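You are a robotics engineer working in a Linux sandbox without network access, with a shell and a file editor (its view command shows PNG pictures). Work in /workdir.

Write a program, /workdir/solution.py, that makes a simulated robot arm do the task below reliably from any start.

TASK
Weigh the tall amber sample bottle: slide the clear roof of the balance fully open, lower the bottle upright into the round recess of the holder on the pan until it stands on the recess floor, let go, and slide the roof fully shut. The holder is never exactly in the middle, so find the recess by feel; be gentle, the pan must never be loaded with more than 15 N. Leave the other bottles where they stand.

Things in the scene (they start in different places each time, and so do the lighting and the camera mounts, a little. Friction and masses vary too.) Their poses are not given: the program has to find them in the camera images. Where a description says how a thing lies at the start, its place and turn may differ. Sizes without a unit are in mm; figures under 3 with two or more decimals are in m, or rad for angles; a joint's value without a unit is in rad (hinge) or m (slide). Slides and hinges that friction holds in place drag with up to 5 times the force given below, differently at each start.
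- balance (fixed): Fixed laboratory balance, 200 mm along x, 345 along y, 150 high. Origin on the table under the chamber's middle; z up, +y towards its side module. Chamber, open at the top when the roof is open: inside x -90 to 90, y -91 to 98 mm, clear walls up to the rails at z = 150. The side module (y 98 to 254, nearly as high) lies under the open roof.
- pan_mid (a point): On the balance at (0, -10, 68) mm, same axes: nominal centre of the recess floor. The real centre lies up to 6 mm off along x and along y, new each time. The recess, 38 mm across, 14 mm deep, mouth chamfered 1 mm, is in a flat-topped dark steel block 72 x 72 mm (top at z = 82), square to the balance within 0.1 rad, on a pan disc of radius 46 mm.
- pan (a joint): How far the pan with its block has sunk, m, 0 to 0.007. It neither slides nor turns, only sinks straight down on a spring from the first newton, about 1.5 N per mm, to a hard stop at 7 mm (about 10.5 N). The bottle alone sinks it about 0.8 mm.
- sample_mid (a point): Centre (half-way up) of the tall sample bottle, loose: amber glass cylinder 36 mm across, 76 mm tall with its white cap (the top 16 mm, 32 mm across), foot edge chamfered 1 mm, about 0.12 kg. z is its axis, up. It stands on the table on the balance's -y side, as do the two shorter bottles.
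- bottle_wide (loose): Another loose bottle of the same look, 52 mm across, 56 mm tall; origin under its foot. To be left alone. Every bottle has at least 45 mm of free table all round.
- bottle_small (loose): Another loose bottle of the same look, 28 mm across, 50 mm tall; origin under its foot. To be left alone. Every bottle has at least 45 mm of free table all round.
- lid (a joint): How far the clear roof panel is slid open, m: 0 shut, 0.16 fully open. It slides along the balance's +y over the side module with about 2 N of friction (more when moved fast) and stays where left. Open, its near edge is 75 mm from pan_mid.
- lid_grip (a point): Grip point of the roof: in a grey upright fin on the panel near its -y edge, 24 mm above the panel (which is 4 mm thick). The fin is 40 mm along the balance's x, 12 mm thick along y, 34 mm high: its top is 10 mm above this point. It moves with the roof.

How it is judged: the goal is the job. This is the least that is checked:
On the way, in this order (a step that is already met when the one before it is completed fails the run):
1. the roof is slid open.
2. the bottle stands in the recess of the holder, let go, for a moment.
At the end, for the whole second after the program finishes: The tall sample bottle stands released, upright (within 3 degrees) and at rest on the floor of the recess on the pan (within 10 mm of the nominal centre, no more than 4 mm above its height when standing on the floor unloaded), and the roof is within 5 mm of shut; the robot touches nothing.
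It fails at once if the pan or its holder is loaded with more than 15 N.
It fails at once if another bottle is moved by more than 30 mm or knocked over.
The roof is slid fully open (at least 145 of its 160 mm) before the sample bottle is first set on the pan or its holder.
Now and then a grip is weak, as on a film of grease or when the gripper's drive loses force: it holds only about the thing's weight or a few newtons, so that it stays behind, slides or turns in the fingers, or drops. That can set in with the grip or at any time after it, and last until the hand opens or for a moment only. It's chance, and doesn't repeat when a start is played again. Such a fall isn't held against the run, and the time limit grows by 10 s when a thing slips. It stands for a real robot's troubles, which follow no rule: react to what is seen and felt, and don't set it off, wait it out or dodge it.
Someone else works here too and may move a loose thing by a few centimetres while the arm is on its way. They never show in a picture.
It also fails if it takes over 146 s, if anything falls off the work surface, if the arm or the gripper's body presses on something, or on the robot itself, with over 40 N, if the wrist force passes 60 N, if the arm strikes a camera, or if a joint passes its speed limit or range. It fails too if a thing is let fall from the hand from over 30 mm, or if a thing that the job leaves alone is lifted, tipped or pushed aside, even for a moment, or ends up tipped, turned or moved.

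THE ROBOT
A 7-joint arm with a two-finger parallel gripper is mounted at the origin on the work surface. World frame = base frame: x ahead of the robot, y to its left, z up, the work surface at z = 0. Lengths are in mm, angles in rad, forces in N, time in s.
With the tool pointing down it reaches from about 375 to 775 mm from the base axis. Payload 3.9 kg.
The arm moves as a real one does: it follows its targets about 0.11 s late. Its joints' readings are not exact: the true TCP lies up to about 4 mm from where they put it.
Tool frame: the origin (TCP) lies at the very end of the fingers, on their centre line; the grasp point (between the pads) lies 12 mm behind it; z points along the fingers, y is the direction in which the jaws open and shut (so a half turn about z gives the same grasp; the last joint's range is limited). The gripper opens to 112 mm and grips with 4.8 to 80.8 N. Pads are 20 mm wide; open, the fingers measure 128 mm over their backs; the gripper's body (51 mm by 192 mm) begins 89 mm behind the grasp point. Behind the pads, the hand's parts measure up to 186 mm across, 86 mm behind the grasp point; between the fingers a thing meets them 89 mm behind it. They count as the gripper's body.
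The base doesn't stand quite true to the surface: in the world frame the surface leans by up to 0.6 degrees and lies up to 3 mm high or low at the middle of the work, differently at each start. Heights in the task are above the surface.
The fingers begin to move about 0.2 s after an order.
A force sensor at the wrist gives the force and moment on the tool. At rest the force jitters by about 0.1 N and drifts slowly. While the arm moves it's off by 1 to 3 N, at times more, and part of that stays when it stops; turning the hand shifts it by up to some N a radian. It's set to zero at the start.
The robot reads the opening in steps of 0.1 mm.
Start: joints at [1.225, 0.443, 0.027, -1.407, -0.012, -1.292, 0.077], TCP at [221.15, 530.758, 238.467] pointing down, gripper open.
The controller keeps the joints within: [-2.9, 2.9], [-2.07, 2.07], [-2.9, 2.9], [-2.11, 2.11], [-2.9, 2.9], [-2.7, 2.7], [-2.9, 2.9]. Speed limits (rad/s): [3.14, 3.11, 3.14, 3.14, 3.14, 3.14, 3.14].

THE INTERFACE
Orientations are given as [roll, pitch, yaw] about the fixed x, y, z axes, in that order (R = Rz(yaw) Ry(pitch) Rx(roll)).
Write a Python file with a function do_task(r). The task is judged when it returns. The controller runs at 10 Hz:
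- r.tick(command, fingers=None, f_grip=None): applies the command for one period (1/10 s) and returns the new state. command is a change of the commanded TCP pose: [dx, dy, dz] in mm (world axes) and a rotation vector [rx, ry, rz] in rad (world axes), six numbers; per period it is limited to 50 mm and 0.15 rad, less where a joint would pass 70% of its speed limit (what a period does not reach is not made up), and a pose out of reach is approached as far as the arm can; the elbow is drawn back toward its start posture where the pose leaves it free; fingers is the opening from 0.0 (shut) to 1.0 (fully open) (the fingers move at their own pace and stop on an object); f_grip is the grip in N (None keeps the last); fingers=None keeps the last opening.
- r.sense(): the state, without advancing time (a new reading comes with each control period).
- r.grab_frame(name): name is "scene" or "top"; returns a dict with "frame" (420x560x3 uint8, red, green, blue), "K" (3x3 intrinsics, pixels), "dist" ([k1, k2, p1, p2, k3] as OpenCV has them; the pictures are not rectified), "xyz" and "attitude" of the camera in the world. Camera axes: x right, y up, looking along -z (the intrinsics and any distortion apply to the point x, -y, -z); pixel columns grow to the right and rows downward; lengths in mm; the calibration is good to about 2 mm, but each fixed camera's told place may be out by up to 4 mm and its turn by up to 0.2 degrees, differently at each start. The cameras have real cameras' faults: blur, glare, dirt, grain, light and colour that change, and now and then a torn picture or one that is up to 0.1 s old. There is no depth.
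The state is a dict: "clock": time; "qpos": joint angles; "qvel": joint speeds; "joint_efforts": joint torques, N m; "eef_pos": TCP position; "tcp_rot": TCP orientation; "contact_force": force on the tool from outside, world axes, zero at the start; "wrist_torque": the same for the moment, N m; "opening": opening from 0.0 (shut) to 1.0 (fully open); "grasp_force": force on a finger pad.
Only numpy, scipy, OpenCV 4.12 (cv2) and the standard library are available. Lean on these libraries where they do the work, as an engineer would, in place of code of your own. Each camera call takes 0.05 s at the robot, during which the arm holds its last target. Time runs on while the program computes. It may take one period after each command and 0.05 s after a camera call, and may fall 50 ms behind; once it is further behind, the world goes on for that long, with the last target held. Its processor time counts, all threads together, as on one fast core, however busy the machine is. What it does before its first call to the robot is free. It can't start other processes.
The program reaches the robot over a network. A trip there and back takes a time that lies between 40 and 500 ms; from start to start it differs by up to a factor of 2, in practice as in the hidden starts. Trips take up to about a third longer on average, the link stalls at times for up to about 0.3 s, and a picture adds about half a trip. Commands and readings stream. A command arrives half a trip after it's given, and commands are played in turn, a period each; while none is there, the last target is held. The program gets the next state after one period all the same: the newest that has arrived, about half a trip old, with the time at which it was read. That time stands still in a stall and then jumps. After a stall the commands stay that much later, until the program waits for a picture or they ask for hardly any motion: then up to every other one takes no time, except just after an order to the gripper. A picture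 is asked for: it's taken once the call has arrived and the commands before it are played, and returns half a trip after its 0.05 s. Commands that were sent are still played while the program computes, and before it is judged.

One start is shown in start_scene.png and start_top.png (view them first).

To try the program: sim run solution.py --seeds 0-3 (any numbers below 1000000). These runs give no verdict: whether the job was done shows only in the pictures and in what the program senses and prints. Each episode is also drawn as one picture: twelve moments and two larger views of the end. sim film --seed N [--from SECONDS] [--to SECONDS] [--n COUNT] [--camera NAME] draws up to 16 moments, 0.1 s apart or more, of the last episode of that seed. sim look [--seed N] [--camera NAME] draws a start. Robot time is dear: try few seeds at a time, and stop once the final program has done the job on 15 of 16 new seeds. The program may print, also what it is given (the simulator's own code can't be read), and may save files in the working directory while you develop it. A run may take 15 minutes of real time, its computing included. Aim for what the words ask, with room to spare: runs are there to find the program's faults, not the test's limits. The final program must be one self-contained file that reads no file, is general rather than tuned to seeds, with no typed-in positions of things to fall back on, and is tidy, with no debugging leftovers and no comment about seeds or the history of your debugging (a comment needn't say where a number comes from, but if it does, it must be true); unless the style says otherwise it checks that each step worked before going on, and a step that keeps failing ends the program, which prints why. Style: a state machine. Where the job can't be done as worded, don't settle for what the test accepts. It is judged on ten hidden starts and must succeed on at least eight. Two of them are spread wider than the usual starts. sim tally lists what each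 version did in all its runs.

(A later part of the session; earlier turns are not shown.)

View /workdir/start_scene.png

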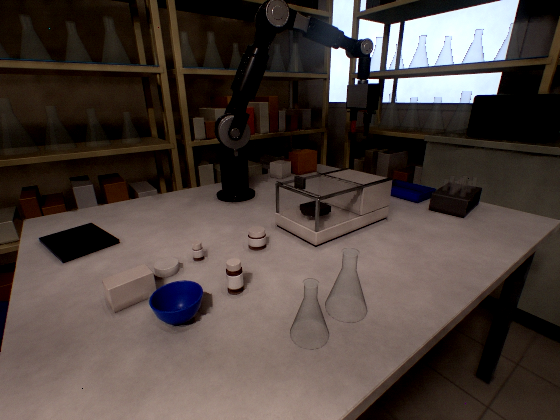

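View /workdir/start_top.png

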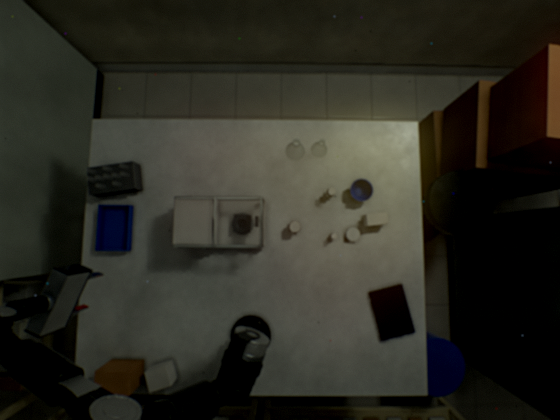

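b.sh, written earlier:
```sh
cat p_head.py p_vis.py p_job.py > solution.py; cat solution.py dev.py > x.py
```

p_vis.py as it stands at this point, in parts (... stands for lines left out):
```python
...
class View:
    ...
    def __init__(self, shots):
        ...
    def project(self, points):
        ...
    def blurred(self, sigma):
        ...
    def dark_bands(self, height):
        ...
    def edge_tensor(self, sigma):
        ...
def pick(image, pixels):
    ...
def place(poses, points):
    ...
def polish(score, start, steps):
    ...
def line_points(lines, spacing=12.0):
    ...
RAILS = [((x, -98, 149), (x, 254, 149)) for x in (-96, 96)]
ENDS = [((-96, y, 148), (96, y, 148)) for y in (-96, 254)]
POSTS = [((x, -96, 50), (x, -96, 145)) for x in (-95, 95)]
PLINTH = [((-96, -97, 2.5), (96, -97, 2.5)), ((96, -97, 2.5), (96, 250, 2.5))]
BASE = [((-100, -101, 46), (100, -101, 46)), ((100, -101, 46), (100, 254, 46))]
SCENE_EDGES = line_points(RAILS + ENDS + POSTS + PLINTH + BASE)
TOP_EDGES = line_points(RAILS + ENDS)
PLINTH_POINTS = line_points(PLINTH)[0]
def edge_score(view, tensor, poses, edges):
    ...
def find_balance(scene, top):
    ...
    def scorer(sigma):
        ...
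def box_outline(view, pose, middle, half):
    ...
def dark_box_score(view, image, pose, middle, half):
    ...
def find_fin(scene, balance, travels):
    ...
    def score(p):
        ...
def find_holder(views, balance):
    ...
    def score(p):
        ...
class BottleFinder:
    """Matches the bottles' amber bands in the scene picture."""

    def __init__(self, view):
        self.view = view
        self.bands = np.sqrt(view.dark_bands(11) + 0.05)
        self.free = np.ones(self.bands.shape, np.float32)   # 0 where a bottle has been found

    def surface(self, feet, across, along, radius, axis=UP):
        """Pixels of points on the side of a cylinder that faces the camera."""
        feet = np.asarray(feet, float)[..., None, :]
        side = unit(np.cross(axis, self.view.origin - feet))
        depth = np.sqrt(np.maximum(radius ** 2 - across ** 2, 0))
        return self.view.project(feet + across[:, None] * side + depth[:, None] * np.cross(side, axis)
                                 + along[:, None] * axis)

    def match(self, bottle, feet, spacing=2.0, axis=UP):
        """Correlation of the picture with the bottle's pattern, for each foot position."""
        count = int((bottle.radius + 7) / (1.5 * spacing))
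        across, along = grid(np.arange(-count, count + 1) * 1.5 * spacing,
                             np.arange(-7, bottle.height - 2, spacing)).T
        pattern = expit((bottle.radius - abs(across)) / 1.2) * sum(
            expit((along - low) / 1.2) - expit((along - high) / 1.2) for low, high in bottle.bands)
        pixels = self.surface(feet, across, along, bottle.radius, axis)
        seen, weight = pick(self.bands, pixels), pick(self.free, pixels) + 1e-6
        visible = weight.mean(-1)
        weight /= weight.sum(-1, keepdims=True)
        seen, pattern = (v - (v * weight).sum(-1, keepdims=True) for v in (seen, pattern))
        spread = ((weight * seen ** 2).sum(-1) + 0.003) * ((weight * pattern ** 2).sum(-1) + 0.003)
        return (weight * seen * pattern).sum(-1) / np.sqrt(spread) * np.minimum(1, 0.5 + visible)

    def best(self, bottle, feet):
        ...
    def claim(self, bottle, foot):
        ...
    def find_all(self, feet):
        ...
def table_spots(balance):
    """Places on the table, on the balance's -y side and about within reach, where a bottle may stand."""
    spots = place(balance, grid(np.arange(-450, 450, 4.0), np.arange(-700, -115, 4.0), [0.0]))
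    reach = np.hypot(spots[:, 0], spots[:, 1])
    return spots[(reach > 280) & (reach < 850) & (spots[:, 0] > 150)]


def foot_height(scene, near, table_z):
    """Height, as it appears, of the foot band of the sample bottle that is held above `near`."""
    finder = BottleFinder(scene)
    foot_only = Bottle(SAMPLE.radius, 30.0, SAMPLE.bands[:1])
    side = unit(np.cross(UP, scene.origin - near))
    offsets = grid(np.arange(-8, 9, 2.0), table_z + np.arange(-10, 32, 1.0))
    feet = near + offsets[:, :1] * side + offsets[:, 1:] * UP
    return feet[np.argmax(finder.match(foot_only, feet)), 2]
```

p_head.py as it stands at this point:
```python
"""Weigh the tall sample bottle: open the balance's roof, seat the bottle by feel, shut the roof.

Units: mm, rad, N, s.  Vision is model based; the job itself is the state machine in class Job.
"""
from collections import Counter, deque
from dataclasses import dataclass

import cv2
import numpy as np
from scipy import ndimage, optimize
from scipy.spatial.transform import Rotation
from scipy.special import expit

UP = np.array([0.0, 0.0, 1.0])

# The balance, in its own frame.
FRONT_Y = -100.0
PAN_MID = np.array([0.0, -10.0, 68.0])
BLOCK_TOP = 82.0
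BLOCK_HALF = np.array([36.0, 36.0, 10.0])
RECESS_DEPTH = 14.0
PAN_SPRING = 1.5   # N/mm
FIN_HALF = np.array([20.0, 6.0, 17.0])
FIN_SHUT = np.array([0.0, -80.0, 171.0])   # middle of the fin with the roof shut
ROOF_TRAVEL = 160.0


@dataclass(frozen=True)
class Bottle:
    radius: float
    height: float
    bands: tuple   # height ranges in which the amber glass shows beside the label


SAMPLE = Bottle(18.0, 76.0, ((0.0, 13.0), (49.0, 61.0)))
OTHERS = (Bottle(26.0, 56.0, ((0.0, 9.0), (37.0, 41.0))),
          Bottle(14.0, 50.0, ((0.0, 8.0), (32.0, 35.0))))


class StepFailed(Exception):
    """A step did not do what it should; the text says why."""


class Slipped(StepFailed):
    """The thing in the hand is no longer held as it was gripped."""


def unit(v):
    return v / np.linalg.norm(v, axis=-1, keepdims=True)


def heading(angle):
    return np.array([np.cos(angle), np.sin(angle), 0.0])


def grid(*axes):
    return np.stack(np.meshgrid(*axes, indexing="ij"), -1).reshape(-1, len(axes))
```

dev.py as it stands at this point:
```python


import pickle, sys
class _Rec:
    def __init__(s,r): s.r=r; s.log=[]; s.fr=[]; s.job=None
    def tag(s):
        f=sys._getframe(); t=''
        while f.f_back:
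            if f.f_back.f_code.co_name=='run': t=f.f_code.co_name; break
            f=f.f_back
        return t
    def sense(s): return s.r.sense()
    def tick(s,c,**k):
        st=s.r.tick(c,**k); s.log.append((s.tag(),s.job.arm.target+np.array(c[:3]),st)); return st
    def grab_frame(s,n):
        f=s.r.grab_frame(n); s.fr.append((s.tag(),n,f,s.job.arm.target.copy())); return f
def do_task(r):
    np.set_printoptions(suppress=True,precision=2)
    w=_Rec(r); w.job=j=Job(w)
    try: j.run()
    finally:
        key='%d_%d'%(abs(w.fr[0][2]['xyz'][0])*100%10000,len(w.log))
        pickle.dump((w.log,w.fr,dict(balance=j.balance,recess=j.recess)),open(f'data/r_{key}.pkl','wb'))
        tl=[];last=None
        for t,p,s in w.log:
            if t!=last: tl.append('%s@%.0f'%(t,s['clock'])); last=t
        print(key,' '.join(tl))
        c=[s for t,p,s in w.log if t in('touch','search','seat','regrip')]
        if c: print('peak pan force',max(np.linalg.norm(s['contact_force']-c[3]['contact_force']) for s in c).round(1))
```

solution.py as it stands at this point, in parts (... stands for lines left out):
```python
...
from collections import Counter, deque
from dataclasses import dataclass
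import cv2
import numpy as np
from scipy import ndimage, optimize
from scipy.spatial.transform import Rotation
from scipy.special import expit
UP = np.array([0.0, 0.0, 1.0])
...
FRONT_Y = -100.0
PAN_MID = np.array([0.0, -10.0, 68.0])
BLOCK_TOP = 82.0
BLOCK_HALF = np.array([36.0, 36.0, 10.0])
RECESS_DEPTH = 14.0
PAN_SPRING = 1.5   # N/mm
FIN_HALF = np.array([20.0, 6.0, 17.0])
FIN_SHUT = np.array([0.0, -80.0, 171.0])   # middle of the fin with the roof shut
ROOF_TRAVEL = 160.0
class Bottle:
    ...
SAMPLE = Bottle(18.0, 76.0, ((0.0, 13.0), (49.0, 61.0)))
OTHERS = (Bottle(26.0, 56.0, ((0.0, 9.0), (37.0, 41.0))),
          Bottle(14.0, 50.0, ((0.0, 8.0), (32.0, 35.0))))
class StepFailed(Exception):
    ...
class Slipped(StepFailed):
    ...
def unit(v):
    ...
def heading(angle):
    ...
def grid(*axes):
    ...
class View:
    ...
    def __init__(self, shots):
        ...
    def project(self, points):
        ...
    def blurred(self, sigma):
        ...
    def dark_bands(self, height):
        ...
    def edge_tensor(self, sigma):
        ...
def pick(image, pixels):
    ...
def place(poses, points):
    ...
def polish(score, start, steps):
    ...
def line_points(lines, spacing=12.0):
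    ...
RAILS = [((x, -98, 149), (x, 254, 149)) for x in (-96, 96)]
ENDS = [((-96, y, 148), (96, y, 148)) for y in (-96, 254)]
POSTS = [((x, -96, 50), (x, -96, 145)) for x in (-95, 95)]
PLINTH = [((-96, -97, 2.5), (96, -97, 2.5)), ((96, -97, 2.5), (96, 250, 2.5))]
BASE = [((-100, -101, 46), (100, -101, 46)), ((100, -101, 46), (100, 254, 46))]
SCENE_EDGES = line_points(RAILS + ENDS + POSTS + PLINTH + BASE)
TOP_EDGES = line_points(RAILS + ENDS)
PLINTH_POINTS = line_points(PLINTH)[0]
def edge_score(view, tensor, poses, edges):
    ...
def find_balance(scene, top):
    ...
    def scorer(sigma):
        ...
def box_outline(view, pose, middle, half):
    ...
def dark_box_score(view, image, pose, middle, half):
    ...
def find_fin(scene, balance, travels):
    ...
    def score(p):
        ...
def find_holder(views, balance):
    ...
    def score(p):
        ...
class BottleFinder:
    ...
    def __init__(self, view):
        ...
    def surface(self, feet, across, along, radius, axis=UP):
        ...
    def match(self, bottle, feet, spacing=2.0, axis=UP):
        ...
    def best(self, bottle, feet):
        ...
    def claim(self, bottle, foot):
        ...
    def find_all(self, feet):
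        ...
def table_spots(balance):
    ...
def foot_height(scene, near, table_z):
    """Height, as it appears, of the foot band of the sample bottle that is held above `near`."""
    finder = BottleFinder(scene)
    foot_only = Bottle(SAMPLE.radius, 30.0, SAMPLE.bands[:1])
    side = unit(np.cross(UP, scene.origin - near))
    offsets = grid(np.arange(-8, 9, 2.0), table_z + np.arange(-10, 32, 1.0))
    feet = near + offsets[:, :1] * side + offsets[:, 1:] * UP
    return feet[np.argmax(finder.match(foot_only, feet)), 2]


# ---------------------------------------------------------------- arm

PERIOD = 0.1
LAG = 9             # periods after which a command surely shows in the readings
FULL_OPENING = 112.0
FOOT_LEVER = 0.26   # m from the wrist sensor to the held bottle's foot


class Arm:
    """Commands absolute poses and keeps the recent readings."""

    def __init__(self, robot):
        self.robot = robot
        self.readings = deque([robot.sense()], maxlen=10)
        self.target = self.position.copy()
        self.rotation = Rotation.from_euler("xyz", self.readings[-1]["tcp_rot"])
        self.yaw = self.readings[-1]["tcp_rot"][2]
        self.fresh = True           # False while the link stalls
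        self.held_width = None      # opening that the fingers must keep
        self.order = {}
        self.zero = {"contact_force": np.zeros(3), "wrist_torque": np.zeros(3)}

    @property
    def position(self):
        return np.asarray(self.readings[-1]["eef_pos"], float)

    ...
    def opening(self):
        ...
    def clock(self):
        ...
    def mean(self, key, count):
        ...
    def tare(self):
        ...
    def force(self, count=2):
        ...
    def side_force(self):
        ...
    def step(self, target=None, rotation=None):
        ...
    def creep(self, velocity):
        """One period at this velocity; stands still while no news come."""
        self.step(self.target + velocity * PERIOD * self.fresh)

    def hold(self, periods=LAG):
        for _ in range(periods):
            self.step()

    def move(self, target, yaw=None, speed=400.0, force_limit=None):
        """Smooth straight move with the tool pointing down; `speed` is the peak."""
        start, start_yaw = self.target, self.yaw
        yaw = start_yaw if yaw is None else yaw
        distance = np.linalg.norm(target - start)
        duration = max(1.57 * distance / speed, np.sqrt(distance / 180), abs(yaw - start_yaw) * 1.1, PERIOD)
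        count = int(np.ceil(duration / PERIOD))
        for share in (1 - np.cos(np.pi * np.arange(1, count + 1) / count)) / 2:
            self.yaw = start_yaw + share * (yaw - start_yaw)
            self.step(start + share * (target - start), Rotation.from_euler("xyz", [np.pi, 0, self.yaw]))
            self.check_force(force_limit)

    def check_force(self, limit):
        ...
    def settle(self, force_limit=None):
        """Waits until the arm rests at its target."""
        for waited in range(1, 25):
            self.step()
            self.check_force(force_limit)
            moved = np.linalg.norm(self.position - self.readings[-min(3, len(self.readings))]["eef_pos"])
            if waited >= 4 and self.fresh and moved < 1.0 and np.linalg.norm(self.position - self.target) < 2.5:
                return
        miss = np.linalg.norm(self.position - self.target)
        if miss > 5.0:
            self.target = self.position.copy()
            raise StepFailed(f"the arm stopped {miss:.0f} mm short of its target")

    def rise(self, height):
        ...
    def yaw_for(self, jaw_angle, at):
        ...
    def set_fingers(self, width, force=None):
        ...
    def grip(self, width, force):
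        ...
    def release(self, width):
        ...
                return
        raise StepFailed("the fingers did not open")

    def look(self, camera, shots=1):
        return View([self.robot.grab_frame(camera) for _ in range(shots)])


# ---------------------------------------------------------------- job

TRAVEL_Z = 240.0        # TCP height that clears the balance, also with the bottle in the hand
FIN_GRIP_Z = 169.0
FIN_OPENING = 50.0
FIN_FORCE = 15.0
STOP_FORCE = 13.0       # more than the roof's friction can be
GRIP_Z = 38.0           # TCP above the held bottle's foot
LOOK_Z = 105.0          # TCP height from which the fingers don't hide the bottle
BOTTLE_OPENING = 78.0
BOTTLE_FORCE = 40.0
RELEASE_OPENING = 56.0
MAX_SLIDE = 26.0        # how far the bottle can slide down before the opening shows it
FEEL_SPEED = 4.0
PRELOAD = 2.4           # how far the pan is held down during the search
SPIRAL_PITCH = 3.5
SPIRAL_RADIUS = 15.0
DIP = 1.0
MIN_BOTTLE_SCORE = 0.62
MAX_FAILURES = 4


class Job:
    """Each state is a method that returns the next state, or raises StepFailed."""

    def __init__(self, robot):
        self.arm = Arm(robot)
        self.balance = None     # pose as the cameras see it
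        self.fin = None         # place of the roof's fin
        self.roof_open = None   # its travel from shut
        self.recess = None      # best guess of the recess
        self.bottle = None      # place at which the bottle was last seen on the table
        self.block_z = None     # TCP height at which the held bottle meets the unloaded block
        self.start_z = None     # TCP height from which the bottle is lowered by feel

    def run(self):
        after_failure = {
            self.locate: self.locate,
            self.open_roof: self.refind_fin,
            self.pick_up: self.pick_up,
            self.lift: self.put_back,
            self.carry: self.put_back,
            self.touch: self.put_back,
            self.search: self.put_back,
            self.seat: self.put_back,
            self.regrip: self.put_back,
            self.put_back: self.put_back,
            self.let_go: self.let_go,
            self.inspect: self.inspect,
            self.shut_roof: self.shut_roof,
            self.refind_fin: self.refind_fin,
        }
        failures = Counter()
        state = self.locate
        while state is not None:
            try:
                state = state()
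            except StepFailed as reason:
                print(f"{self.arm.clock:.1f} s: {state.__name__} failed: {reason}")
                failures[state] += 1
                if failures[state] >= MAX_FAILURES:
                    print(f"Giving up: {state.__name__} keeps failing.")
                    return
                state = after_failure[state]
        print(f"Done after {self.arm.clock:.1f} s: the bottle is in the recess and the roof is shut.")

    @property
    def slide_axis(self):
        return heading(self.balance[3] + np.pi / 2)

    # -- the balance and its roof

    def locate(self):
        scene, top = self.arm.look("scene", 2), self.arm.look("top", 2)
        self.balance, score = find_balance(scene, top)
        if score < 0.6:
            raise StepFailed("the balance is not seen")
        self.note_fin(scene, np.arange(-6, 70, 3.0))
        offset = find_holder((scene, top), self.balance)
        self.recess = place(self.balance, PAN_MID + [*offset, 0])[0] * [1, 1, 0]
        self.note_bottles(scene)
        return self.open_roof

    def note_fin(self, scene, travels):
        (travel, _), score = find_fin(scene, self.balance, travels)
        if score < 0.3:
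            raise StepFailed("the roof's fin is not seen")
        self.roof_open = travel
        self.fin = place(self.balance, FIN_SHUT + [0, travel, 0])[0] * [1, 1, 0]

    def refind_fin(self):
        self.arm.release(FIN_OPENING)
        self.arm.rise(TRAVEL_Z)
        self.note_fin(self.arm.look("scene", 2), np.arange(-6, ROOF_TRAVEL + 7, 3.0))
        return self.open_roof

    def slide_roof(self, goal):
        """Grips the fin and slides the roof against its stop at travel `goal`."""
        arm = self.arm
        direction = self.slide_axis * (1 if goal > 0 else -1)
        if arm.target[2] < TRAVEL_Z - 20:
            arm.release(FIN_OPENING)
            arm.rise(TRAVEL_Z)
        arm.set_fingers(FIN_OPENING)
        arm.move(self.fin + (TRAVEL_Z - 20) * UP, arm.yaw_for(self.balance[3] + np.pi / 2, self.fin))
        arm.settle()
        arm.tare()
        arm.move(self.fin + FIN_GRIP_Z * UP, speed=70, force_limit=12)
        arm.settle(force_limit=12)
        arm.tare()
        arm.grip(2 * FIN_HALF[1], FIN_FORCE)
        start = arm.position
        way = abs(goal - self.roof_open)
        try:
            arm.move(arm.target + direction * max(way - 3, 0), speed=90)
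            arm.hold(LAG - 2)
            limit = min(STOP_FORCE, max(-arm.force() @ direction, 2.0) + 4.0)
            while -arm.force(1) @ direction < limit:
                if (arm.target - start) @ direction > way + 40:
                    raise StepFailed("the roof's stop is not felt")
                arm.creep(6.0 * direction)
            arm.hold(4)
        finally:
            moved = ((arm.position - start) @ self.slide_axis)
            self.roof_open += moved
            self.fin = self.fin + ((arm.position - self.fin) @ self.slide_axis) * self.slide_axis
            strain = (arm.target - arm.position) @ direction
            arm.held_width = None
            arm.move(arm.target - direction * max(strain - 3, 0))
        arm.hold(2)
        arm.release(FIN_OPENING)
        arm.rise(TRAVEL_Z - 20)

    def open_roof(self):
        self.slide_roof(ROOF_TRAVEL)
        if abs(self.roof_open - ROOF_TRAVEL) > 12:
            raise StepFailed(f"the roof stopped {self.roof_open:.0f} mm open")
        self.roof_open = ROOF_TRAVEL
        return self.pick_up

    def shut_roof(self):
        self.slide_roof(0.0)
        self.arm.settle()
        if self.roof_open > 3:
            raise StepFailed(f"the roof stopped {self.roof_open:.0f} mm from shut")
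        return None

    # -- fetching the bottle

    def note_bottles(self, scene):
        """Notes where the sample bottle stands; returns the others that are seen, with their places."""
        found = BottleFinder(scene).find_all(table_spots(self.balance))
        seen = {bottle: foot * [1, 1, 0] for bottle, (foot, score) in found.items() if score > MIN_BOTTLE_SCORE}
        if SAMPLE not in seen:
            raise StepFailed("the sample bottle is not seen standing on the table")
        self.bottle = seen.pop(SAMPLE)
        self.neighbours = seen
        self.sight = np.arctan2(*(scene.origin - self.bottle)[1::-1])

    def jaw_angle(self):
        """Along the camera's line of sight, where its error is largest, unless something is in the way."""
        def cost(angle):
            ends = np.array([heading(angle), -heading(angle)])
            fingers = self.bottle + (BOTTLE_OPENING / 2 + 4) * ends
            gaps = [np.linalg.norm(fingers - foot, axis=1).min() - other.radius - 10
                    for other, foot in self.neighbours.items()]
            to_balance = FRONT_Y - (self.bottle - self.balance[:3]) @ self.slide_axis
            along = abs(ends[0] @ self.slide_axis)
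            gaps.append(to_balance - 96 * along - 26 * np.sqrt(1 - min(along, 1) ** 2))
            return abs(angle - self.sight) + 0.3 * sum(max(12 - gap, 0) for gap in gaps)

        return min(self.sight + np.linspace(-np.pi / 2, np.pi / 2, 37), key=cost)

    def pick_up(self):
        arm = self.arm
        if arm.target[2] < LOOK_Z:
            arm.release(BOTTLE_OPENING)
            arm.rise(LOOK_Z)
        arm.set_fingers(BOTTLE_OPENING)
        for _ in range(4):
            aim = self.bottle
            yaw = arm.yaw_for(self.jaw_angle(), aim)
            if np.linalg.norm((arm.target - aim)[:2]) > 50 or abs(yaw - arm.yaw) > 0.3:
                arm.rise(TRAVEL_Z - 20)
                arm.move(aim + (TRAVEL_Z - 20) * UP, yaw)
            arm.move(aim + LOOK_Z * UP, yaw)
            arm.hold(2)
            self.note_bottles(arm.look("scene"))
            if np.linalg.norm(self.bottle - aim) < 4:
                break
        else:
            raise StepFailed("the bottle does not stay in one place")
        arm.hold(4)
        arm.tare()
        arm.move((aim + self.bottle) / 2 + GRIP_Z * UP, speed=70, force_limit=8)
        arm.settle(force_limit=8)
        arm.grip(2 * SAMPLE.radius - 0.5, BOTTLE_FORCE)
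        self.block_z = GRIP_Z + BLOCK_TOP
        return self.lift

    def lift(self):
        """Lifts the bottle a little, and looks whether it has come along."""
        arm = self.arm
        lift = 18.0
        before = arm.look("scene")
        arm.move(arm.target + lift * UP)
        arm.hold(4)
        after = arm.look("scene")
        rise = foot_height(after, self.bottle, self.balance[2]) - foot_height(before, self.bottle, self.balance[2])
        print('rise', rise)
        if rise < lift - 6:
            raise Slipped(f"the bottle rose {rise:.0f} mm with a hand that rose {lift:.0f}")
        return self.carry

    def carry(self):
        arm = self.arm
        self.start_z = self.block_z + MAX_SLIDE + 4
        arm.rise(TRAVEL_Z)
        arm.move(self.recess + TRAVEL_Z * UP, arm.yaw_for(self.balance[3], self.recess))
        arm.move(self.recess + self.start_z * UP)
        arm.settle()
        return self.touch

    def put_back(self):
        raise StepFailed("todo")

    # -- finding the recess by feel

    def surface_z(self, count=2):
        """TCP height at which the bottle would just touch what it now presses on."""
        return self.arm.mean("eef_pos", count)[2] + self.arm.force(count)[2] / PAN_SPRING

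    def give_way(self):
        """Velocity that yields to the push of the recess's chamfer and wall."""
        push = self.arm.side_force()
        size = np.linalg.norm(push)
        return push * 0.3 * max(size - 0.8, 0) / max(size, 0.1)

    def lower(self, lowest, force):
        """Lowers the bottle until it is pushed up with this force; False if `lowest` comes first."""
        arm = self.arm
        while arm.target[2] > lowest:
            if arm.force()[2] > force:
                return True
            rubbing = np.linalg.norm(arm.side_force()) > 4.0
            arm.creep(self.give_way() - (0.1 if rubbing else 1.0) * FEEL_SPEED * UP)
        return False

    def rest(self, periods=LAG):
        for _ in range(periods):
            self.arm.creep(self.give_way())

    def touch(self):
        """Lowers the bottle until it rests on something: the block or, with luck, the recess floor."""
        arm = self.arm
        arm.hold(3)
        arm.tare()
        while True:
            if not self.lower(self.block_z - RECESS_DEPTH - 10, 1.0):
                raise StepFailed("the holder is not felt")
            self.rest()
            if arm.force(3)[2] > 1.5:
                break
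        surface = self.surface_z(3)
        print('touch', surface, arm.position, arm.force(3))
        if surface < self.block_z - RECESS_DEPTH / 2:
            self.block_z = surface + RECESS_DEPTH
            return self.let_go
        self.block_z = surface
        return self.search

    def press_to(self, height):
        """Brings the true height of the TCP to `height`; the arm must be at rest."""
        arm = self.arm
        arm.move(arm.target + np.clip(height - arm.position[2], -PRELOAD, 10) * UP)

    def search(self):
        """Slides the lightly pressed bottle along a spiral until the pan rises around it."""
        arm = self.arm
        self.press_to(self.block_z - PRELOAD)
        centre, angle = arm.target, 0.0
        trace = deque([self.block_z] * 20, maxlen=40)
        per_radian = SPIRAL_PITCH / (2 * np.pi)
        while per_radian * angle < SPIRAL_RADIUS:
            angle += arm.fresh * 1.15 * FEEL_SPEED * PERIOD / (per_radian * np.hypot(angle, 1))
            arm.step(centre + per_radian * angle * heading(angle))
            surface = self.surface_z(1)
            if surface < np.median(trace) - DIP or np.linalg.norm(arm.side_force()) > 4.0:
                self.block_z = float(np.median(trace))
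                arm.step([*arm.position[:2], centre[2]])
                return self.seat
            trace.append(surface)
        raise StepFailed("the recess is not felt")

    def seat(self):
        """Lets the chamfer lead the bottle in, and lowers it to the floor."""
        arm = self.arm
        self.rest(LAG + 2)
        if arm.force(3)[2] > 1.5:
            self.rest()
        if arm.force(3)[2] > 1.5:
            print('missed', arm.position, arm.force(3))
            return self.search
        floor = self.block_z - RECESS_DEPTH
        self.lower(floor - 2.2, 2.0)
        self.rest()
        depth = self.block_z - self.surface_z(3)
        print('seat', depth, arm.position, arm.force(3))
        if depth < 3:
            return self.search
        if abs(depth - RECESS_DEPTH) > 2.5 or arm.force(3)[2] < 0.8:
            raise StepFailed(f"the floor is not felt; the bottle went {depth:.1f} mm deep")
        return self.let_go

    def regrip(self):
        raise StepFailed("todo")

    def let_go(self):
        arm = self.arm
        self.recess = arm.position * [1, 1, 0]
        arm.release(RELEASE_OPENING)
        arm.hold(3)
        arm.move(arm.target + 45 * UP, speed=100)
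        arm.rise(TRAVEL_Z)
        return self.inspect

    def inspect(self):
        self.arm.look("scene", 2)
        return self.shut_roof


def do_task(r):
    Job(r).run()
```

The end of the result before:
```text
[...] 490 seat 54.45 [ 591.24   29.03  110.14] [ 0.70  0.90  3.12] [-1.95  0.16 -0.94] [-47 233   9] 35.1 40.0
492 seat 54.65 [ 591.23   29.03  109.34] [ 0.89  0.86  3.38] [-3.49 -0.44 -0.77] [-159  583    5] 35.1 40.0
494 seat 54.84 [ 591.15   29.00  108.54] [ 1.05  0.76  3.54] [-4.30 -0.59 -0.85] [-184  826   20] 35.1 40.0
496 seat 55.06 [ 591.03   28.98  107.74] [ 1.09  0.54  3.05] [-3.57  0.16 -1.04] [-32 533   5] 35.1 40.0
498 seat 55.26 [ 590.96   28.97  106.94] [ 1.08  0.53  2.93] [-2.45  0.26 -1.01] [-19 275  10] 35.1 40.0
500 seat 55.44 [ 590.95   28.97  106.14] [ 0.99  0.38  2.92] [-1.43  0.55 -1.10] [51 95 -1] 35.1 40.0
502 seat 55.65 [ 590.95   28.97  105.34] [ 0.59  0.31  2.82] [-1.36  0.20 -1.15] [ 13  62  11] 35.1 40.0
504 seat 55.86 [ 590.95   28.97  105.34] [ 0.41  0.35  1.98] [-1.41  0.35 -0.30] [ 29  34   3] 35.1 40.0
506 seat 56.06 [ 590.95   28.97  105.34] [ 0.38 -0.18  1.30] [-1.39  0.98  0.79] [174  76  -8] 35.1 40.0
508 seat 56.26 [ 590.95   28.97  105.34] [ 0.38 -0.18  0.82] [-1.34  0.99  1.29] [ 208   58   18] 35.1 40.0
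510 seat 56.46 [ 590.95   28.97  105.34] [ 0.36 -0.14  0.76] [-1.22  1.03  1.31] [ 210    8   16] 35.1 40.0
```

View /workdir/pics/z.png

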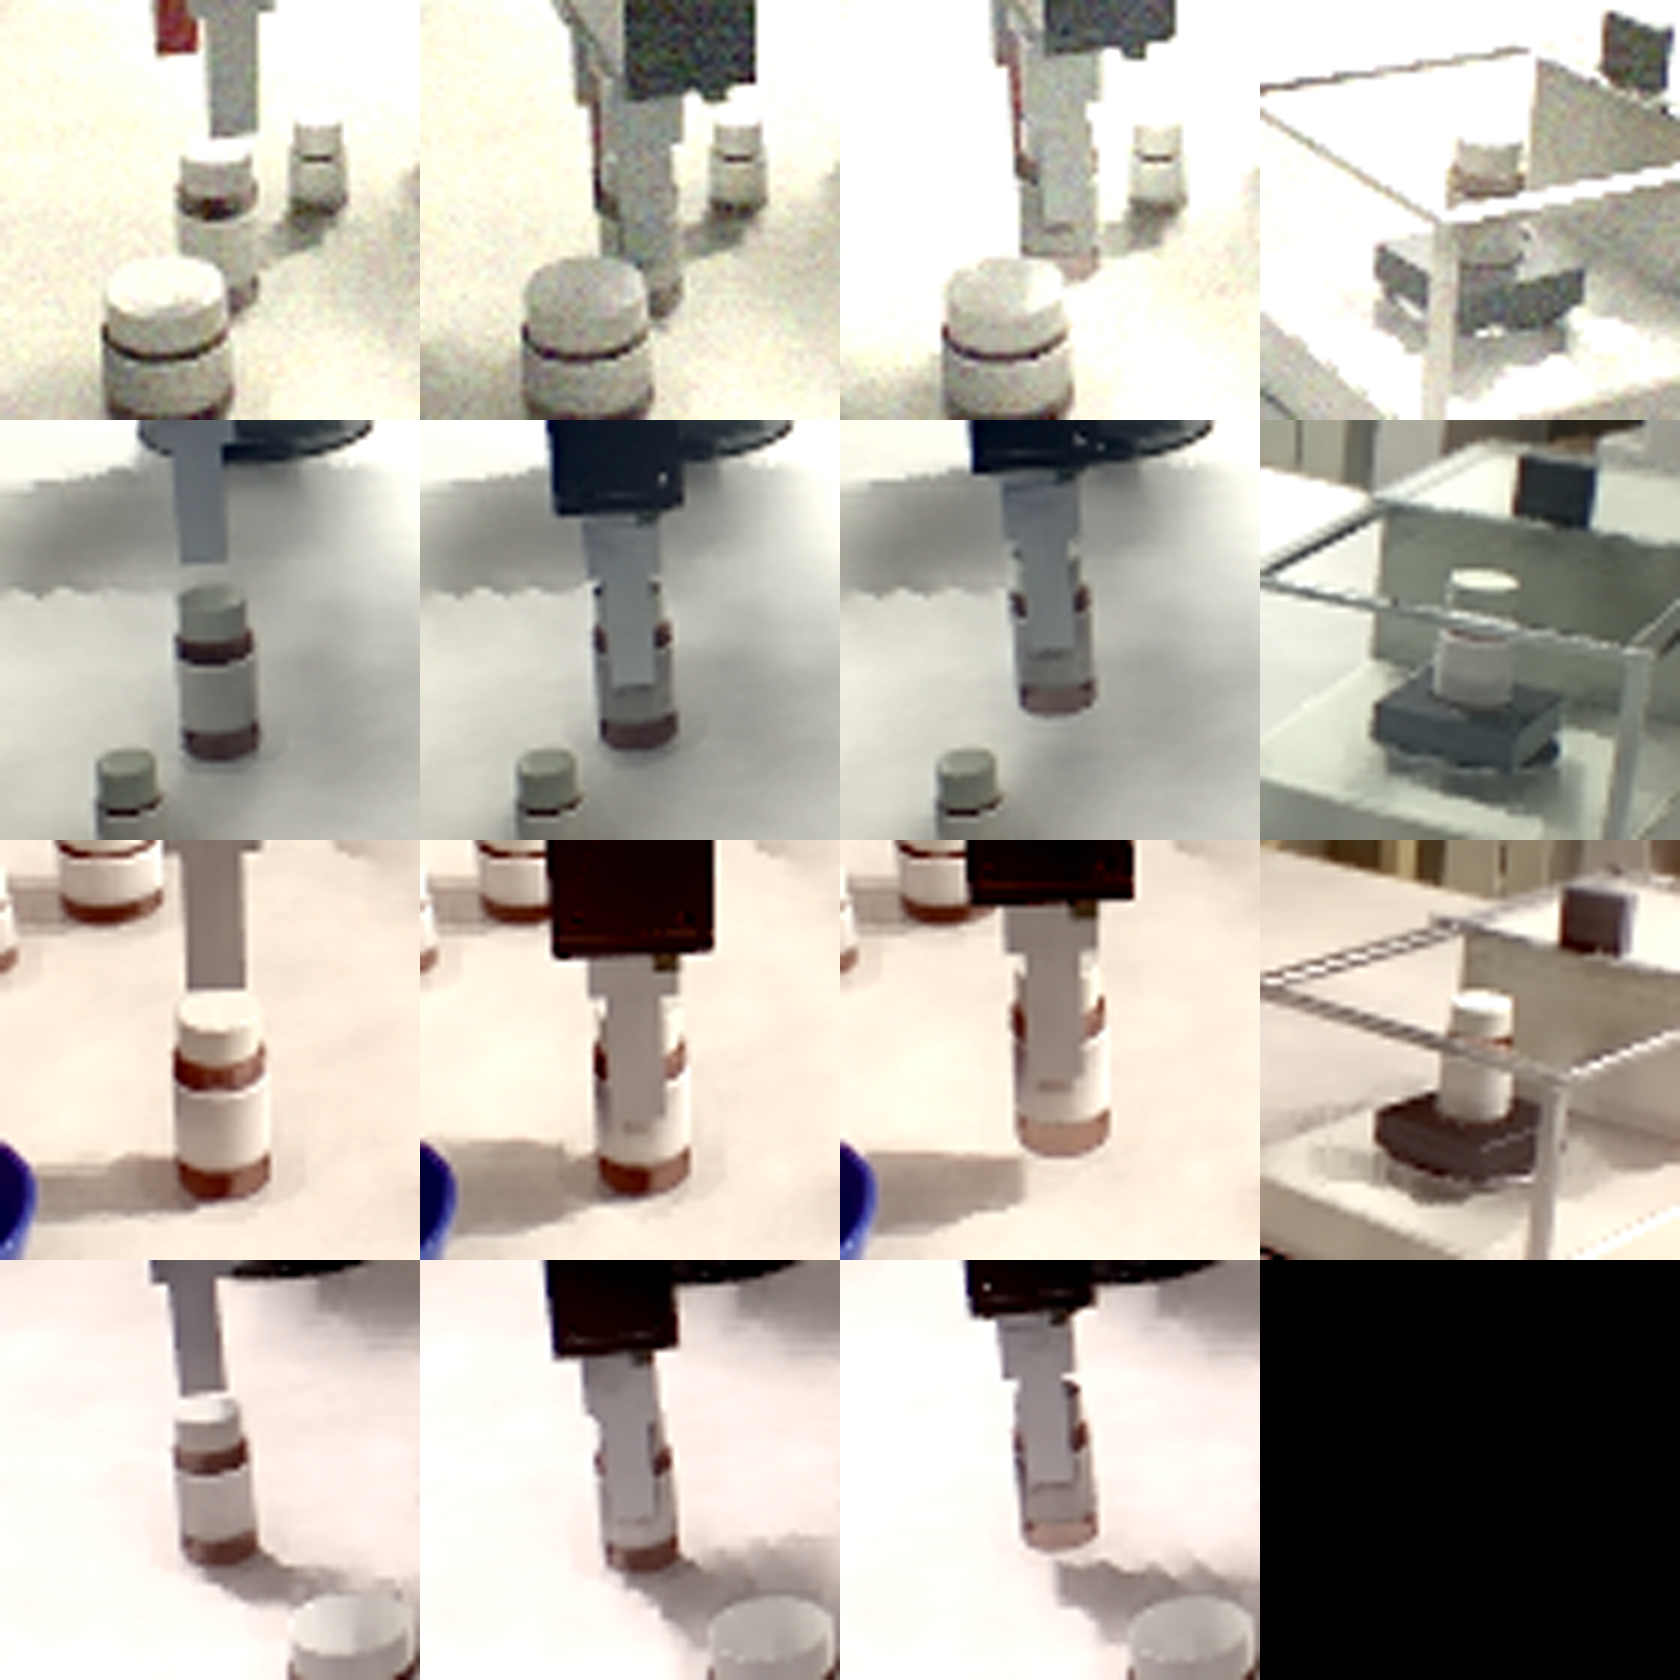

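```bash
cd /workdir; python3 - <<'E'
s=open('p_vis.py').read()
s=s[:s.index('def foot_height')]
s=s.replace(", radius, axis=UP):",", radius):").replace("np.cross(axis, self","np.cross(UP, self").replace("np.cross(side, axis)","np.cross(side, UP)").replace("along[:, None] * axis","along[:, None] * UP").replace("spacing=2.0, axis=UP","spacing=2.0").replace("bottle.radius, axis)","bottle.radius)")
open('p_vis.py','w').write(s)
s=open('p_job.py').read()
s=s.replace("speed=400.0","speed=320.0").replace("abs(yaw - start_yaw) * 1.1","abs(yaw - start_yaw) * 1.25")
s=s.replace('''        self.target = self.position.copy()
        self.rotation = Rotation.from_euler("xyz", self.readings[-1]["tcp_rot"])
        self.yaw = self.readings[-1]["tcp_rot"][2]
''','''        self.adopt_pose()
''').replace('''    @property
    def position(self):''','''    def adopt_pose(self):
        """Takes the pose that is read for the commanded one."""
        self.target = self.position.copy()
        self.rotation = Rotation.from_euler("xyz", self.readings[-1]["tcp_rot"])
        self.yaw = self.readings[-1]["tcp_rot"][2]

    @property
    def position(self):''').replace('''            self.target = self.position.copy()
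            raise''','''            self.adopt_pose()
            raise''')
s=s[:s.index('# ---------------------------------------------------------------- job')]
s+='''# ---------------------------------------------------------------- job

TRAVEL_Z = 240.0        # TCP height that clears the balance with the bottle in the hand
EMPTY_Z = 220.0         # the same with an empty hand
FIN_GRIP_Z = 169.0
FIN_OPENING = 50.0
FIN_FORCE = 15.0
STOP_FORCE = 13.0       # more than the roof's friction can be
GRIP_Z = 38.0           # TCP above the held bottle's foot
LOOK_Z = 105.0          # TCP height from which the fingers don't hide the bottle
BOTTLE_WIDTH = 35.0     # opening read on the gripped bottle
BOTTLE_OPENING = 78.0
BOTTLE_FORCE = 40.0
RELEASE_OPENING = 56.0
MAX_SLIDE = 28.0        # how far the bottle can slide down before the opening shows it
FEEL_SPEED = 4.0
PRELOAD = 2.0           # how far the pan is held down during the search
STICK_FORCE = 5.5       # pressed harder than this, the arm's joints stick
SPIRAL_PITCH = 3.5
SPIRAL_RADIUS = 12.0
DIP = 0.9               # drop of the felt surface that means the recess
MIN_BOTTLE_SCORE = 0.62
MAX_FAILURES = 4


class Job:
    """Each state is a method that returns the next state, or raises StepFailed.

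    locate > open_roof > pick_up > carry > touch > search > seat > let_go > shut_roof
    """

    def __init__(self, robot):
        self.arm = Arm(robot)
        self.balance = None     # its pose as the cameras see it
        self.fin = None         # place of the roof's fin
        self.travel = None      # how far the roof is open
        self.open_stop = None   # where along the slide the open roof's stop was felt
        self.recess = None      # best guess of the recess's place
        self.bottle = None      # where the sample bottle was last seen on the table
        self.neighbours = {}    # the other bottles and their places
        self.sight = None       # direction from the sample bottle to the scene camera
        self.block_z = None     # TCP height at which the held bottle meets the unloaded block
        self.regripped = False  # block_z is then only a rough guess
        self.placed = False

    def recovery(self, state, reason):
        """The state that follows a failure."""
        if state in (self.open_roof, self.shut_roof):
            return self.find_roof
        if state in (self.touch, self.probe, self.search, self.seat):
            return self.regrip if isinstance(reason, Slipped) else self.put_back
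        if state == self.seat_check:
            return self.touch
        if state in (self.carry, self.regrip):
            return self.put_back
        return state

    def run(self):
        failures = Counter()
        state = self.locate
        while state is not None:
            try:
                state = state()
            except StepFailed as reason:
                print(f"{self.arm.clock:.1f} s: {state.__name__} failed: {reason}")
                failures[state] += 1
                if failures[state] >= MAX_FAILURES:
                    print(f"Giving up: {state.__name__} keeps failing.")
                    return
                state = self.recovery(state, reason)
        print(f"Done after {self.arm.clock:.1f} s: the bottle is in the recess and the roof is shut.")

    # -- the balance and its roof

    @property
    def slide_axis(self):
        return heading(self.balance[3] + np.pi / 2)

    def locate(self):
        scene, top = self.arm.look("scene", 2), self.arm.look("top", 2)
        self.balance, score = find_balance(scene, top)
        if score < 0.6:
            raise StepFailed("the balance is not seen")
        self.note_fin(scene, np.arange(-6, 90, 3.0))
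        offset = find_holder((scene, top), self.balance)
        self.recess = place(self.balance, PAN_MID + [*offset, 0])[0] * LEVEL
        self.note_bottles(scene)
        return self.open_roof

    def note_fin(self, scene, travels):
        (travel, _), score = find_fin(scene, self.balance, travels)
        if score < 0.3:
            raise StepFailed("the roof's fin is not seen")
        self.travel = travel
        self.fin = place(self.balance, FIN_SHUT + [0, travel, 0])[0] * LEVEL

    def find_roof(self):
        self.arm.release(FIN_OPENING)
        self.arm.rise(EMPTY_Z)
        self.arm.hold(2)
        self.note_fin(self.arm.look("scene", 2), np.arange(-6, ROOF_TRAVEL + 7, 3.0))
        return self.shut_roof if self.placed else self.open_roof

    def slide_roof(self, direction, way):
        """Grips the fin and slides the roof about `way`, against its stop; returns how far it went."""
        arm = self.arm
        arm.set_fingers(FIN_OPENING)
        arm.move(self.fin + EMPTY_Z * UP, arm.yaw_for(self.balance[3] + np.pi / 2, self.fin))
        arm.settle()
        arm.tare()
        arm.move(self.fin + FIN_GRIP_Z * UP, speed=70, force_limit=12)
        arm.settle(force_limit=12)
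        arm.tare()
        arm.grip(2 * FIN_HALF[1], FIN_FORCE)
        start = arm.position
        try:
            arm.move(arm.target + direction * max(way - 3, 0), speed=90)
            arm.hold(LAG - 2)
            limit = min(STOP_FORCE, max(-arm.force() @ direction, 2.0) + 4.0)
            while -arm.force(1) @ direction < limit:
                if (arm.target - start) @ direction > way + 40:
                    raise StepFailed("the roof's stop is not felt")
                arm.creep(5.0 * direction)
            arm.hold(4)
            end = arm.position
        finally:
            arm.held_width = None
            strain = (arm.target - arm.position) @ direction
            arm.move(arm.target - direction * max(strain - 3, 0))
        arm.hold(2)
        arm.release(FIN_OPENING)
        arm.rise(EMPTY_Z)
        self.fin = end * LEVEL
        return (end - start) @ direction

    def open_roof(self):
        self.travel += self.slide_roof(self.slide_axis, ROOF_TRAVEL - self.travel)
        if self.travel < ROOF_TRAVEL - 10:
            raise StepFailed(f"the roof stopped {self.travel:.0f} mm open")
        print('travel', self.travel)
        self.travel = ROOF_TRAVEL
        self.open_stop = self.fin @ self.slide_axis
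        return self.pick_up

    def shut_roof(self):
        self.slide_roof(-self.slide_axis, self.travel)
        self.arm.settle()
        gap = ROOF_TRAVEL - (self.open_stop - self.fin @ self.slide_axis)
        print('gap', gap)
        if gap > 3:
            raise StepFailed(f"the roof stopped {gap:.0f} mm from shut")
        return None

    # -- fetching the bottle

    def note_bottles(self, scene):
        found = BottleFinder(scene).find_all(table_spots(self.balance))
        seen = {bottle: foot * LEVEL for bottle, (foot, score) in found.items() if score > MIN_BOTTLE_SCORE}
        if SAMPLE not in seen:
            raise StepFailed("the sample bottle is not seen standing on the table")
        self.bottle = seen.pop(SAMPLE)
        self.neighbours = seen
        towards = scene.origin - self.bottle
        self.sight = np.arctan2(towards[1], towards[0])

    def jaw_angle(self):
        """Along the camera's line of sight, where its error is largest, unless something is in the way."""
        def cost(angle):
            ends = np.array([heading(angle), -heading(angle)])
            fingers = self.bottle + (BOTTLE_OPENING / 2 + 4) * ends
            gaps = [np.linalg.norm(fingers - foot, axis=1).min() - other.radius - 10
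                    for other, foot in self.neighbours.items()]
            to_balance = FRONT_Y - (self.bottle - self.balance[:3]) @ self.slide_axis
            turn = angle - self.balance[3]
            gaps.append(to_balance - HAND_HALF @ np.abs([np.sin(turn), np.cos(turn)]))
            return abs(angle - self.sight) + 0.3 * sum(max(12 - gap, 0) for gap in gaps)

        return min(self.sight + np.linspace(-np.pi / 2, np.pi / 2, 37), key=cost)

    def pick_up(self):
        """Looks again from just above the bottle, since someone may have moved it, and grips it."""
        arm = self.arm
        if arm.target[2] < LOOK_Z:
            arm.release(BOTTLE_OPENING)
            arm.rise(LOOK_Z)
        arm.set_fingers(BOTTLE_OPENING)
        for _ in range(4):
            aim = self.bottle
            yaw = arm.yaw_for(self.jaw_angle(), aim)
            if np.linalg.norm((arm.target - aim)[:2]) > 50 or abs(yaw - arm.yaw) > 0.3:
                arm.rise(EMPTY_Z)
                arm.move(aim + EMPTY_Z * UP, yaw)
            arm.move(aim + LOOK_Z * UP, yaw)
            arm.settle()
            arm.tare()
            self.note_bottles(arm.look("scene"))
            if np.linalg.norm(self.bottle - aim) < 4:
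                break
        else:
            raise StepFailed("the bottle does not stay in one place")
        arm.move((aim + self.bottle) / 2 + GRIP_Z * UP, speed=60, force_limit=8)
        arm.settle(force_limit=8)
        arm.grip(BOTTLE_WIDTH, BOTTLE_FORCE)
        self.block_z, self.regripped = GRIP_Z + BLOCK_TOP, False
        return self.carry

    def carry(self):
        """Tries the grip just above the table, then brings the bottle over the holder."""
        arm = self.arm
        arm.move(arm.target + MAX_SLIDE * UP, speed=60)
        arm.hold(LAG + 2)
        if arm.readings[-1]["grasp_force"] < BOTTLE_FORCE / 2:
            raise Slipped("the grip has lost its force")
        arm.rise(TRAVEL_Z)
        arm.move(self.recess + TRAVEL_Z * UP, arm.yaw_for(self.balance[3], self.recess))
        arm.move(self.recess + (self.block_z + MAX_SLIDE + 2) * UP)
        arm.settle()
        return self.touch

    def put_back(self):
        """Stands whatever is still in the hand back on the table, to start again from there."""
        arm = self.arm
        arm.held_width = None
        arm.hold()
        away = np.linalg.norm((arm.target - self.bottle)[:2]) > 15
        if away:
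            arm.rise(TRAVEL_Z)
            arm.move(self.bottle + TRAVEL_Z * UP, arm.yaw_for(self.jaw_angle(), self.bottle))
        if arm.opening > SAMPLE.radius:
            arm.move(self.bottle + min(arm.target[2], SAMPLE.height + 8) * UP)
            arm.settle()
            arm.tare()
            if arm.target[2] > GRIP_Z + MAX_SLIDE + 2 or arm.opening > BOTTLE_WIDTH - 1.5:
                self.lower(GRIP_Z - 15, 1.5, speed=8.0)
            arm.hold(4)
        arm.release(BOTTLE_OPENING)
        return self.pick_up

    # -- finding the recess by feel

    def surface_z(self, count=3):
        """TCP height at which the bottle would just touch what it now presses on."""
        return self.arm.mean("eef_pos", count)[2] + self.arm.force(count)[2] / PAN_SPRING

    def give_way(self):
        """Velocity that yields to the push of the recess's chamfer and wall."""
        push = self.arm.side_force()
        size = np.linalg.norm(push)
        return push * 0.35 * max(size - 0.8, 0) / max(size, 0.1)

    def lower(self, lowest, force, speed=FEEL_SPEED):
        """Lowers the bottle until it is pushed up with this force; False if `lowest` comes first."""
        arm = self.arm
        while arm.target[2] > lowest:
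            if arm.force()[2] > force:
                return True
            rubbing = np.linalg.norm(arm.side_force()) > 4.0
            arm.creep(self.give_way() - (0.2 if rubbing else 1.0) * speed * UP)
        return False

    def rest(self, periods=LAG):
        for _ in range(periods):
            self.arm.creep(self.give_way())

    def go_to_height(self, height):
        self.arm.move(np.array([*self.arm.target[:2], height - self.sag]))

    def touch(self):
        """Lowers the bottle until it rests on something: the block or, with luck, the recess floor."""
        arm = self.arm
        arm.hold(3)
        arm.tare()
        while arm.force(3)[2] < 1.3:
            if not self.lower(self.block_z - RECESS_DEPTH - 10, 1.0):
                raise StepFailed("the holder is not felt")
            self.rest()
        expected, self.block_z = self.block_z, self.surface_z()
        self.sag = float(np.clip(arm.position[2] - arm.target[2], 0, 1))
        print('touch', self.block_z, arm.position, arm.force(3))
        return self.probe if self.regripped or abs(self.block_z - expected) > 6 else self.search

    def probe(self):
        """Feels sideways for a wall, to tell the recess floor from the top of the block."""
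        arm = self.arm
        surface = self.block_z
        self.go_to_height(surface + 3)
        self.rest()
        start, sideways = arm.target, unit(np.cross(UP, arm.target))
        walled = False
        for count in range(25 + LAG):
            walled = -arm.side_force() @ sideways > 1.5
            if walled:
                break
            arm.creep(2.0 * sideways * (count < 25))
        arm.move(start)
        self.rest()
        print('probe', walled)
        if not walled:
            return self.search
        self.block_z = surface + RECESS_DEPTH
        return self.seat

    def search(self):
        """Slides the lightly pressed bottle along a spiral until the pan rises around it."""
        arm = self.arm
        self.go_to_height(self.block_z - PRELOAD)
        centre, angle = arm.target, 0.0
        trace = deque([self.block_z] * 20, maxlen=40)
        per_radian = SPIRAL_PITCH / (2 * np.pi)
        pressed = -LAG
        while per_radian * angle < SPIRAL_RADIUS:
            angle += arm.fresh * SEARCH_SPEED * PERIOD / (per_radian * np.hypot(angle, 1))
            arm.step(centre + per_radian * angle * heading(angle))
            surface = self.surface_z(1)
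            if surface < np.median(trace) - DIP or np.linalg.norm(arm.side_force()) > 3.5:
                self.block_z = float(np.median(trace))
                return self.enter
            trace.append(min(surface, self.block_z + 0.5))
            pressed = pressed + 1 if pressed < 0 or arm.force(1)[2] > STICK_FORCE else 0
            if pressed >= 4:
                print('unstick')
                arm.step(arm.target + 2.5 * UP)
                arm.hold(3)
                pressed = -LAG
        raise StepFailed("the recess is not felt")

    def enter(self):
        """Goes back to the middle of the dip, and lets the chamfer lead the bottle in."""
        arm = self.arm
        height = arm.target[2]
        places, weights = [arm.position], [DIP]
        arm.step([*arm.position[:2], height])
        for _ in range(LAG):
            arm.step()
            places.append(arm.position)
            weights.append(max(self.block_z - self.surface_z(1) - 0.5, 0))
        arm.step([*np.average(places, 0, weights)[:2], height])
        self.rest(4)
        self.go_to_height(self.block_z - 3.3)
        self.rest()
        for _ in range(25):
            if arm.force(3)[2] < 1.2 and self.surface_z() < self.block_z - 2.2:
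                return self.seat
            self.rest(1)
        sunk = self.block_z - self.surface_z()
        if sunk > 1.0:
            raise Slipped(f"the bottle gave {sunk:.1f} mm without going in")
        raise StepFailed("the dip was not the recess")

    def seat(self):
        """Lowers the bottle along the wall, and checks that the floor is where it should be."""
        arm = self.arm
        self.lower(self.block_z - RECESS_DEPTH - 2.2 - self.sag, 2.0)
        self.rest()
        depth = self.block_z - self.surface_z()
        print('seat', depth, arm.position, arm.force(3))
        if abs(depth - RECESS_DEPTH) > 2.5 or arm.force(3)[2] < 1.0:
            raise Slipped(f"the floor is not felt, {depth:.1f} mm below the block's top")
        return self.let_go

    def regrip(self):
        """Opens the hand around the bottle that stands on the holder, and grips it afresh."""
        arm = self.arm
        lost = arm.opening < BOTTLE_WIDTH - 1.5
        arm.release(RELEASE_OPENING if lost else BOTTLE_WIDTH + 6)
        arm.hold(3)
        arm.tare()
        if lost and self.lower(GRIP_Z + BLOCK_TOP - RECESS_DEPTH / 2, 1.5, speed=5.0):
            arm.move(arm.target + 10 * UP)
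            raise StepFailed("something is in the way of the fingers")
        arm.grip(BOTTLE_WIDTH + 1, 5.0)
        self.rest(2 * LAG)
        arm.grip(BOTTLE_WIDTH, BOTTLE_FORCE)
        self.block_z, self.regripped = arm.position[2] + RECESS_DEPTH / 2, True
        arm.move(arm.target + 6 * UP)
        self.rest()
        return self.touch

    def let_go(self):
        arm = self.arm
        arm.release(RELEASE_OPENING)
        arm.hold(3)
        arm.move(arm.target + 45 * UP, speed=100)
        arm.rise(EMPTY_Z)
        self.placed = True
        return self.shut_roof


def do_task(r):
    Job(r).run()
'''
s=s.replace('''        if state in (self.touch, self.probe, self.search, self.seat):
            return self.regrip if isinstance(reason, Slipped) else self.put_back
        if state == self.seat_check:
            return self.touch
''','''        if state in (self.touch, self.probe, self.search, self.enter, self.seat):
            if isinstance(reason, Slipped):
                return self.regrip
            return self.search if state == self.enter else self.put_back
''').replace("FEEL_SPEED = 4.0\n","FEEL_SPEED = 4.0\nSEARCH_SPEED = 4.5\n").replace("        self.regripped = False  #","        self.sag = 0.0          # height that is read less the one commanded\n        self.regripped = False  #")
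s=s.replace("FULL_OPENING = 112.0\n","FULL_OPENING = 112.0\nHAND_HALF = np.array([96.0, 26.0])   # the gripper's body, along and across the jaws\n")
open('p_job.py','w').write(s)
s=open('p_head.py').read()
s=s.replace("UP = np.array([0.0, 0.0, 1.0])\n","UP = np.array([0.0, 0.0, 1.0])\nLEVEL = np.array([1.0, 1.0, 0.0])\n")
open('p_head.py','w').write(s)
E
sed -i "s/'search','seat'/'search','seat','enter','probe'/" dev.py; sed -i 's/\[1, 1, 0\]/LEVEL/' p_vis.py; sh b.sh; sim run x.py --seeds 4-9
```

```text
seed 4: ran (81.09 s, 1.02 s of it while the program computed)
  peaks (forces smoothed over 0.04 s; joint_speed as a share of its limit): {'wrist_N': 31.38, 'joint_speed': 0.5}
  printed:
    travel 162.2083955547323
    touch 118.70257027472064 [524.78  72.68 115.9 ] [-0.08  0.22  4.17]
    seat 13.842732778201551 [519.22  79.1  102.15] [-0.15 -0.41  3.96]
    gap 0.48728758802189986
    Done after 79.4 s: the bottle is in the recess and the roof is shut.
    1478_758 open_roof@3 pick_up@18 carry@26 touch@32 search@42 enter@56 seat@59 let_go@63 shut_roof@66
    peak pan force 6.3
seed 5: ran (135.93 s, 1.21 s of it while the program computed)
  peaks (forces smoothed over 0.04 s; joint_speed as a share of its limit): {'wrist_N': 41.11, 'joint_speed': 0.43}
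  printed:
    travel 155.80999265813077
    touch 121.9028824723401 [650.79  50.82 119.15] [-0.39 -0.33  4.09]
    unstick
    unstick
    unstick
    unstick
    72.5 s: search failed: the recess is not felt
    touch 108.3112224588989 [649.93  50.47 105.16] [-0.35  0.26  4.67]
    probe True
    seat 14.02801261817038 [648.99  48.84 106.15] [0.76 0.53 3.16]
    gap 0.4434022083197817
    Done after 134.2 s: the bottle is in the recess and the roof is shut.
    148_1299 open_roof@3 pick_up@19 carry@27 touch@33 search@42 put_back@73 pick_up@86 carry@92 touch@97 probe@110 seat@114 let_go@116 shut_roof@119
    peak pan force 7.1
seed 6: ran (72.02 s, 0.96 s of it while the program computed)
  peaks (forces smoothed over 0.04 s; joint_speed as a share of its limit): {'wrist_N': 28.29, 'joint_speed': 0.47}
  printed:
    travel 158.86927211790172
    touch 118.81714922389003 [665.98 -26.18 115.55] [-0.28  0.47  4.84]
    seat 13.91878454558065 [663.45 -23.88 102.29] [-0.22 -0.26  3.86]
    gap 0.45283860814902255
    Done after 70.3 s: the bottle is in the recess and the roof is shut.
    22_662 open_roof@3 pick_up@19 carry@28 touch@34 search@44 enter@45 seat@48 let_go@52 shut_roof@55
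    peak pan force 6.2
seed 7: ran (68.63 s, 0.9 s of it while the program computed)
  peaks (forces smoothed over 0.04 s; joint_speed as a share of its limit): {'wrist_N': 26.17, 'joint_speed': 0.45}
  printed:
    travel 157.0277178473849
    touch 123.01068163139753 [629.53  26.68 119.95] [-0.23  0.2   4.51]
    seat 13.939098653322716 [625.3   29.65 106.45] [-0.21 -0.27  3.88]
    gap 0.5013861428230371
    Done after 66.9 s: the bottle is in the recess and the roof is shut.
    8897_628 open_roof@3 pick_up@17 carry@26 touch@32 search@41 enter@43 seat@45 let_go@50 shut_roof@52
    peak pan force 6.7
seed 8: ran (50.45 s, 1.66 s of it while the program computed)
  peaks (forces smoothed over 0.04 s; joint_speed as a share of its limit): {'wrist_N': 27.55, 'joint_speed': 0.44}; upsets: ['sample was moved 16 mm at 24.3 s']
  printed:
    travel 160.12999796204898
    27.0 s: pick_up failed: the fingers closed to 0.4 mm, not to 35
    34.7 s: pick_up failed: the fingers closed to 0.4 mm, not to 35
    41.8 s: pick_up failed: the fingers closed to 0.4 mm, not to 35
    48.8 s: pick_up failed: the fingers closed to 0.4 mm, not to 35
    Giving up: pick_up keeps failing.
    2953_433 open_roof@3 pick_up@18
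seed 9: ran (87.4 s, 1.68 s of it while the program computed)
  peaks (forces smoothed over 0.04 s; joint_speed as a share of its limit): {'wrist_N': 26.93, 'joint_speed': 0.42}; upsets: ['sample was moved 22 mm at 21.5 s']
  printed:
    travel 156.42116507470683
    30.8 s: carry failed: the opening went from 35.5 to 32.5 mm
    touch 117.50090631685555 [492.8  181.94 115.02] [-2.21  1.48  3.68]
    seat 13.007063351676308 [491.42 182.57 101.05] [-0.43 -0.29  5.13]
    gap 0.5008148992666861
    Done after 85.6 s: the bottle is in the recess and the roof is shut.
    749_778 open_roof@4 pick_up@19 carry@30 put_back@31 pick_up@34 carry@42 touch@49 search@59 enter@60 seat@62 let_go@67 shut_roof@69
    peak pan force 5.4
seed 4 drawn, picture: /workdir/pics/film_20_4.png
seed 5 drawn, picture: /workdir/pics/film_20_5.png
seed 6 drawn, picture: /workdir/pics/film_20_6.png
seed 7 drawn, picture: /workdir/pics/film_20_7.png
seed 8 drawn, picture: /workdir/pics/film_20_8.png
seed 9 drawn, picture: /workdir/pics/film_20_9.png
6 run
```

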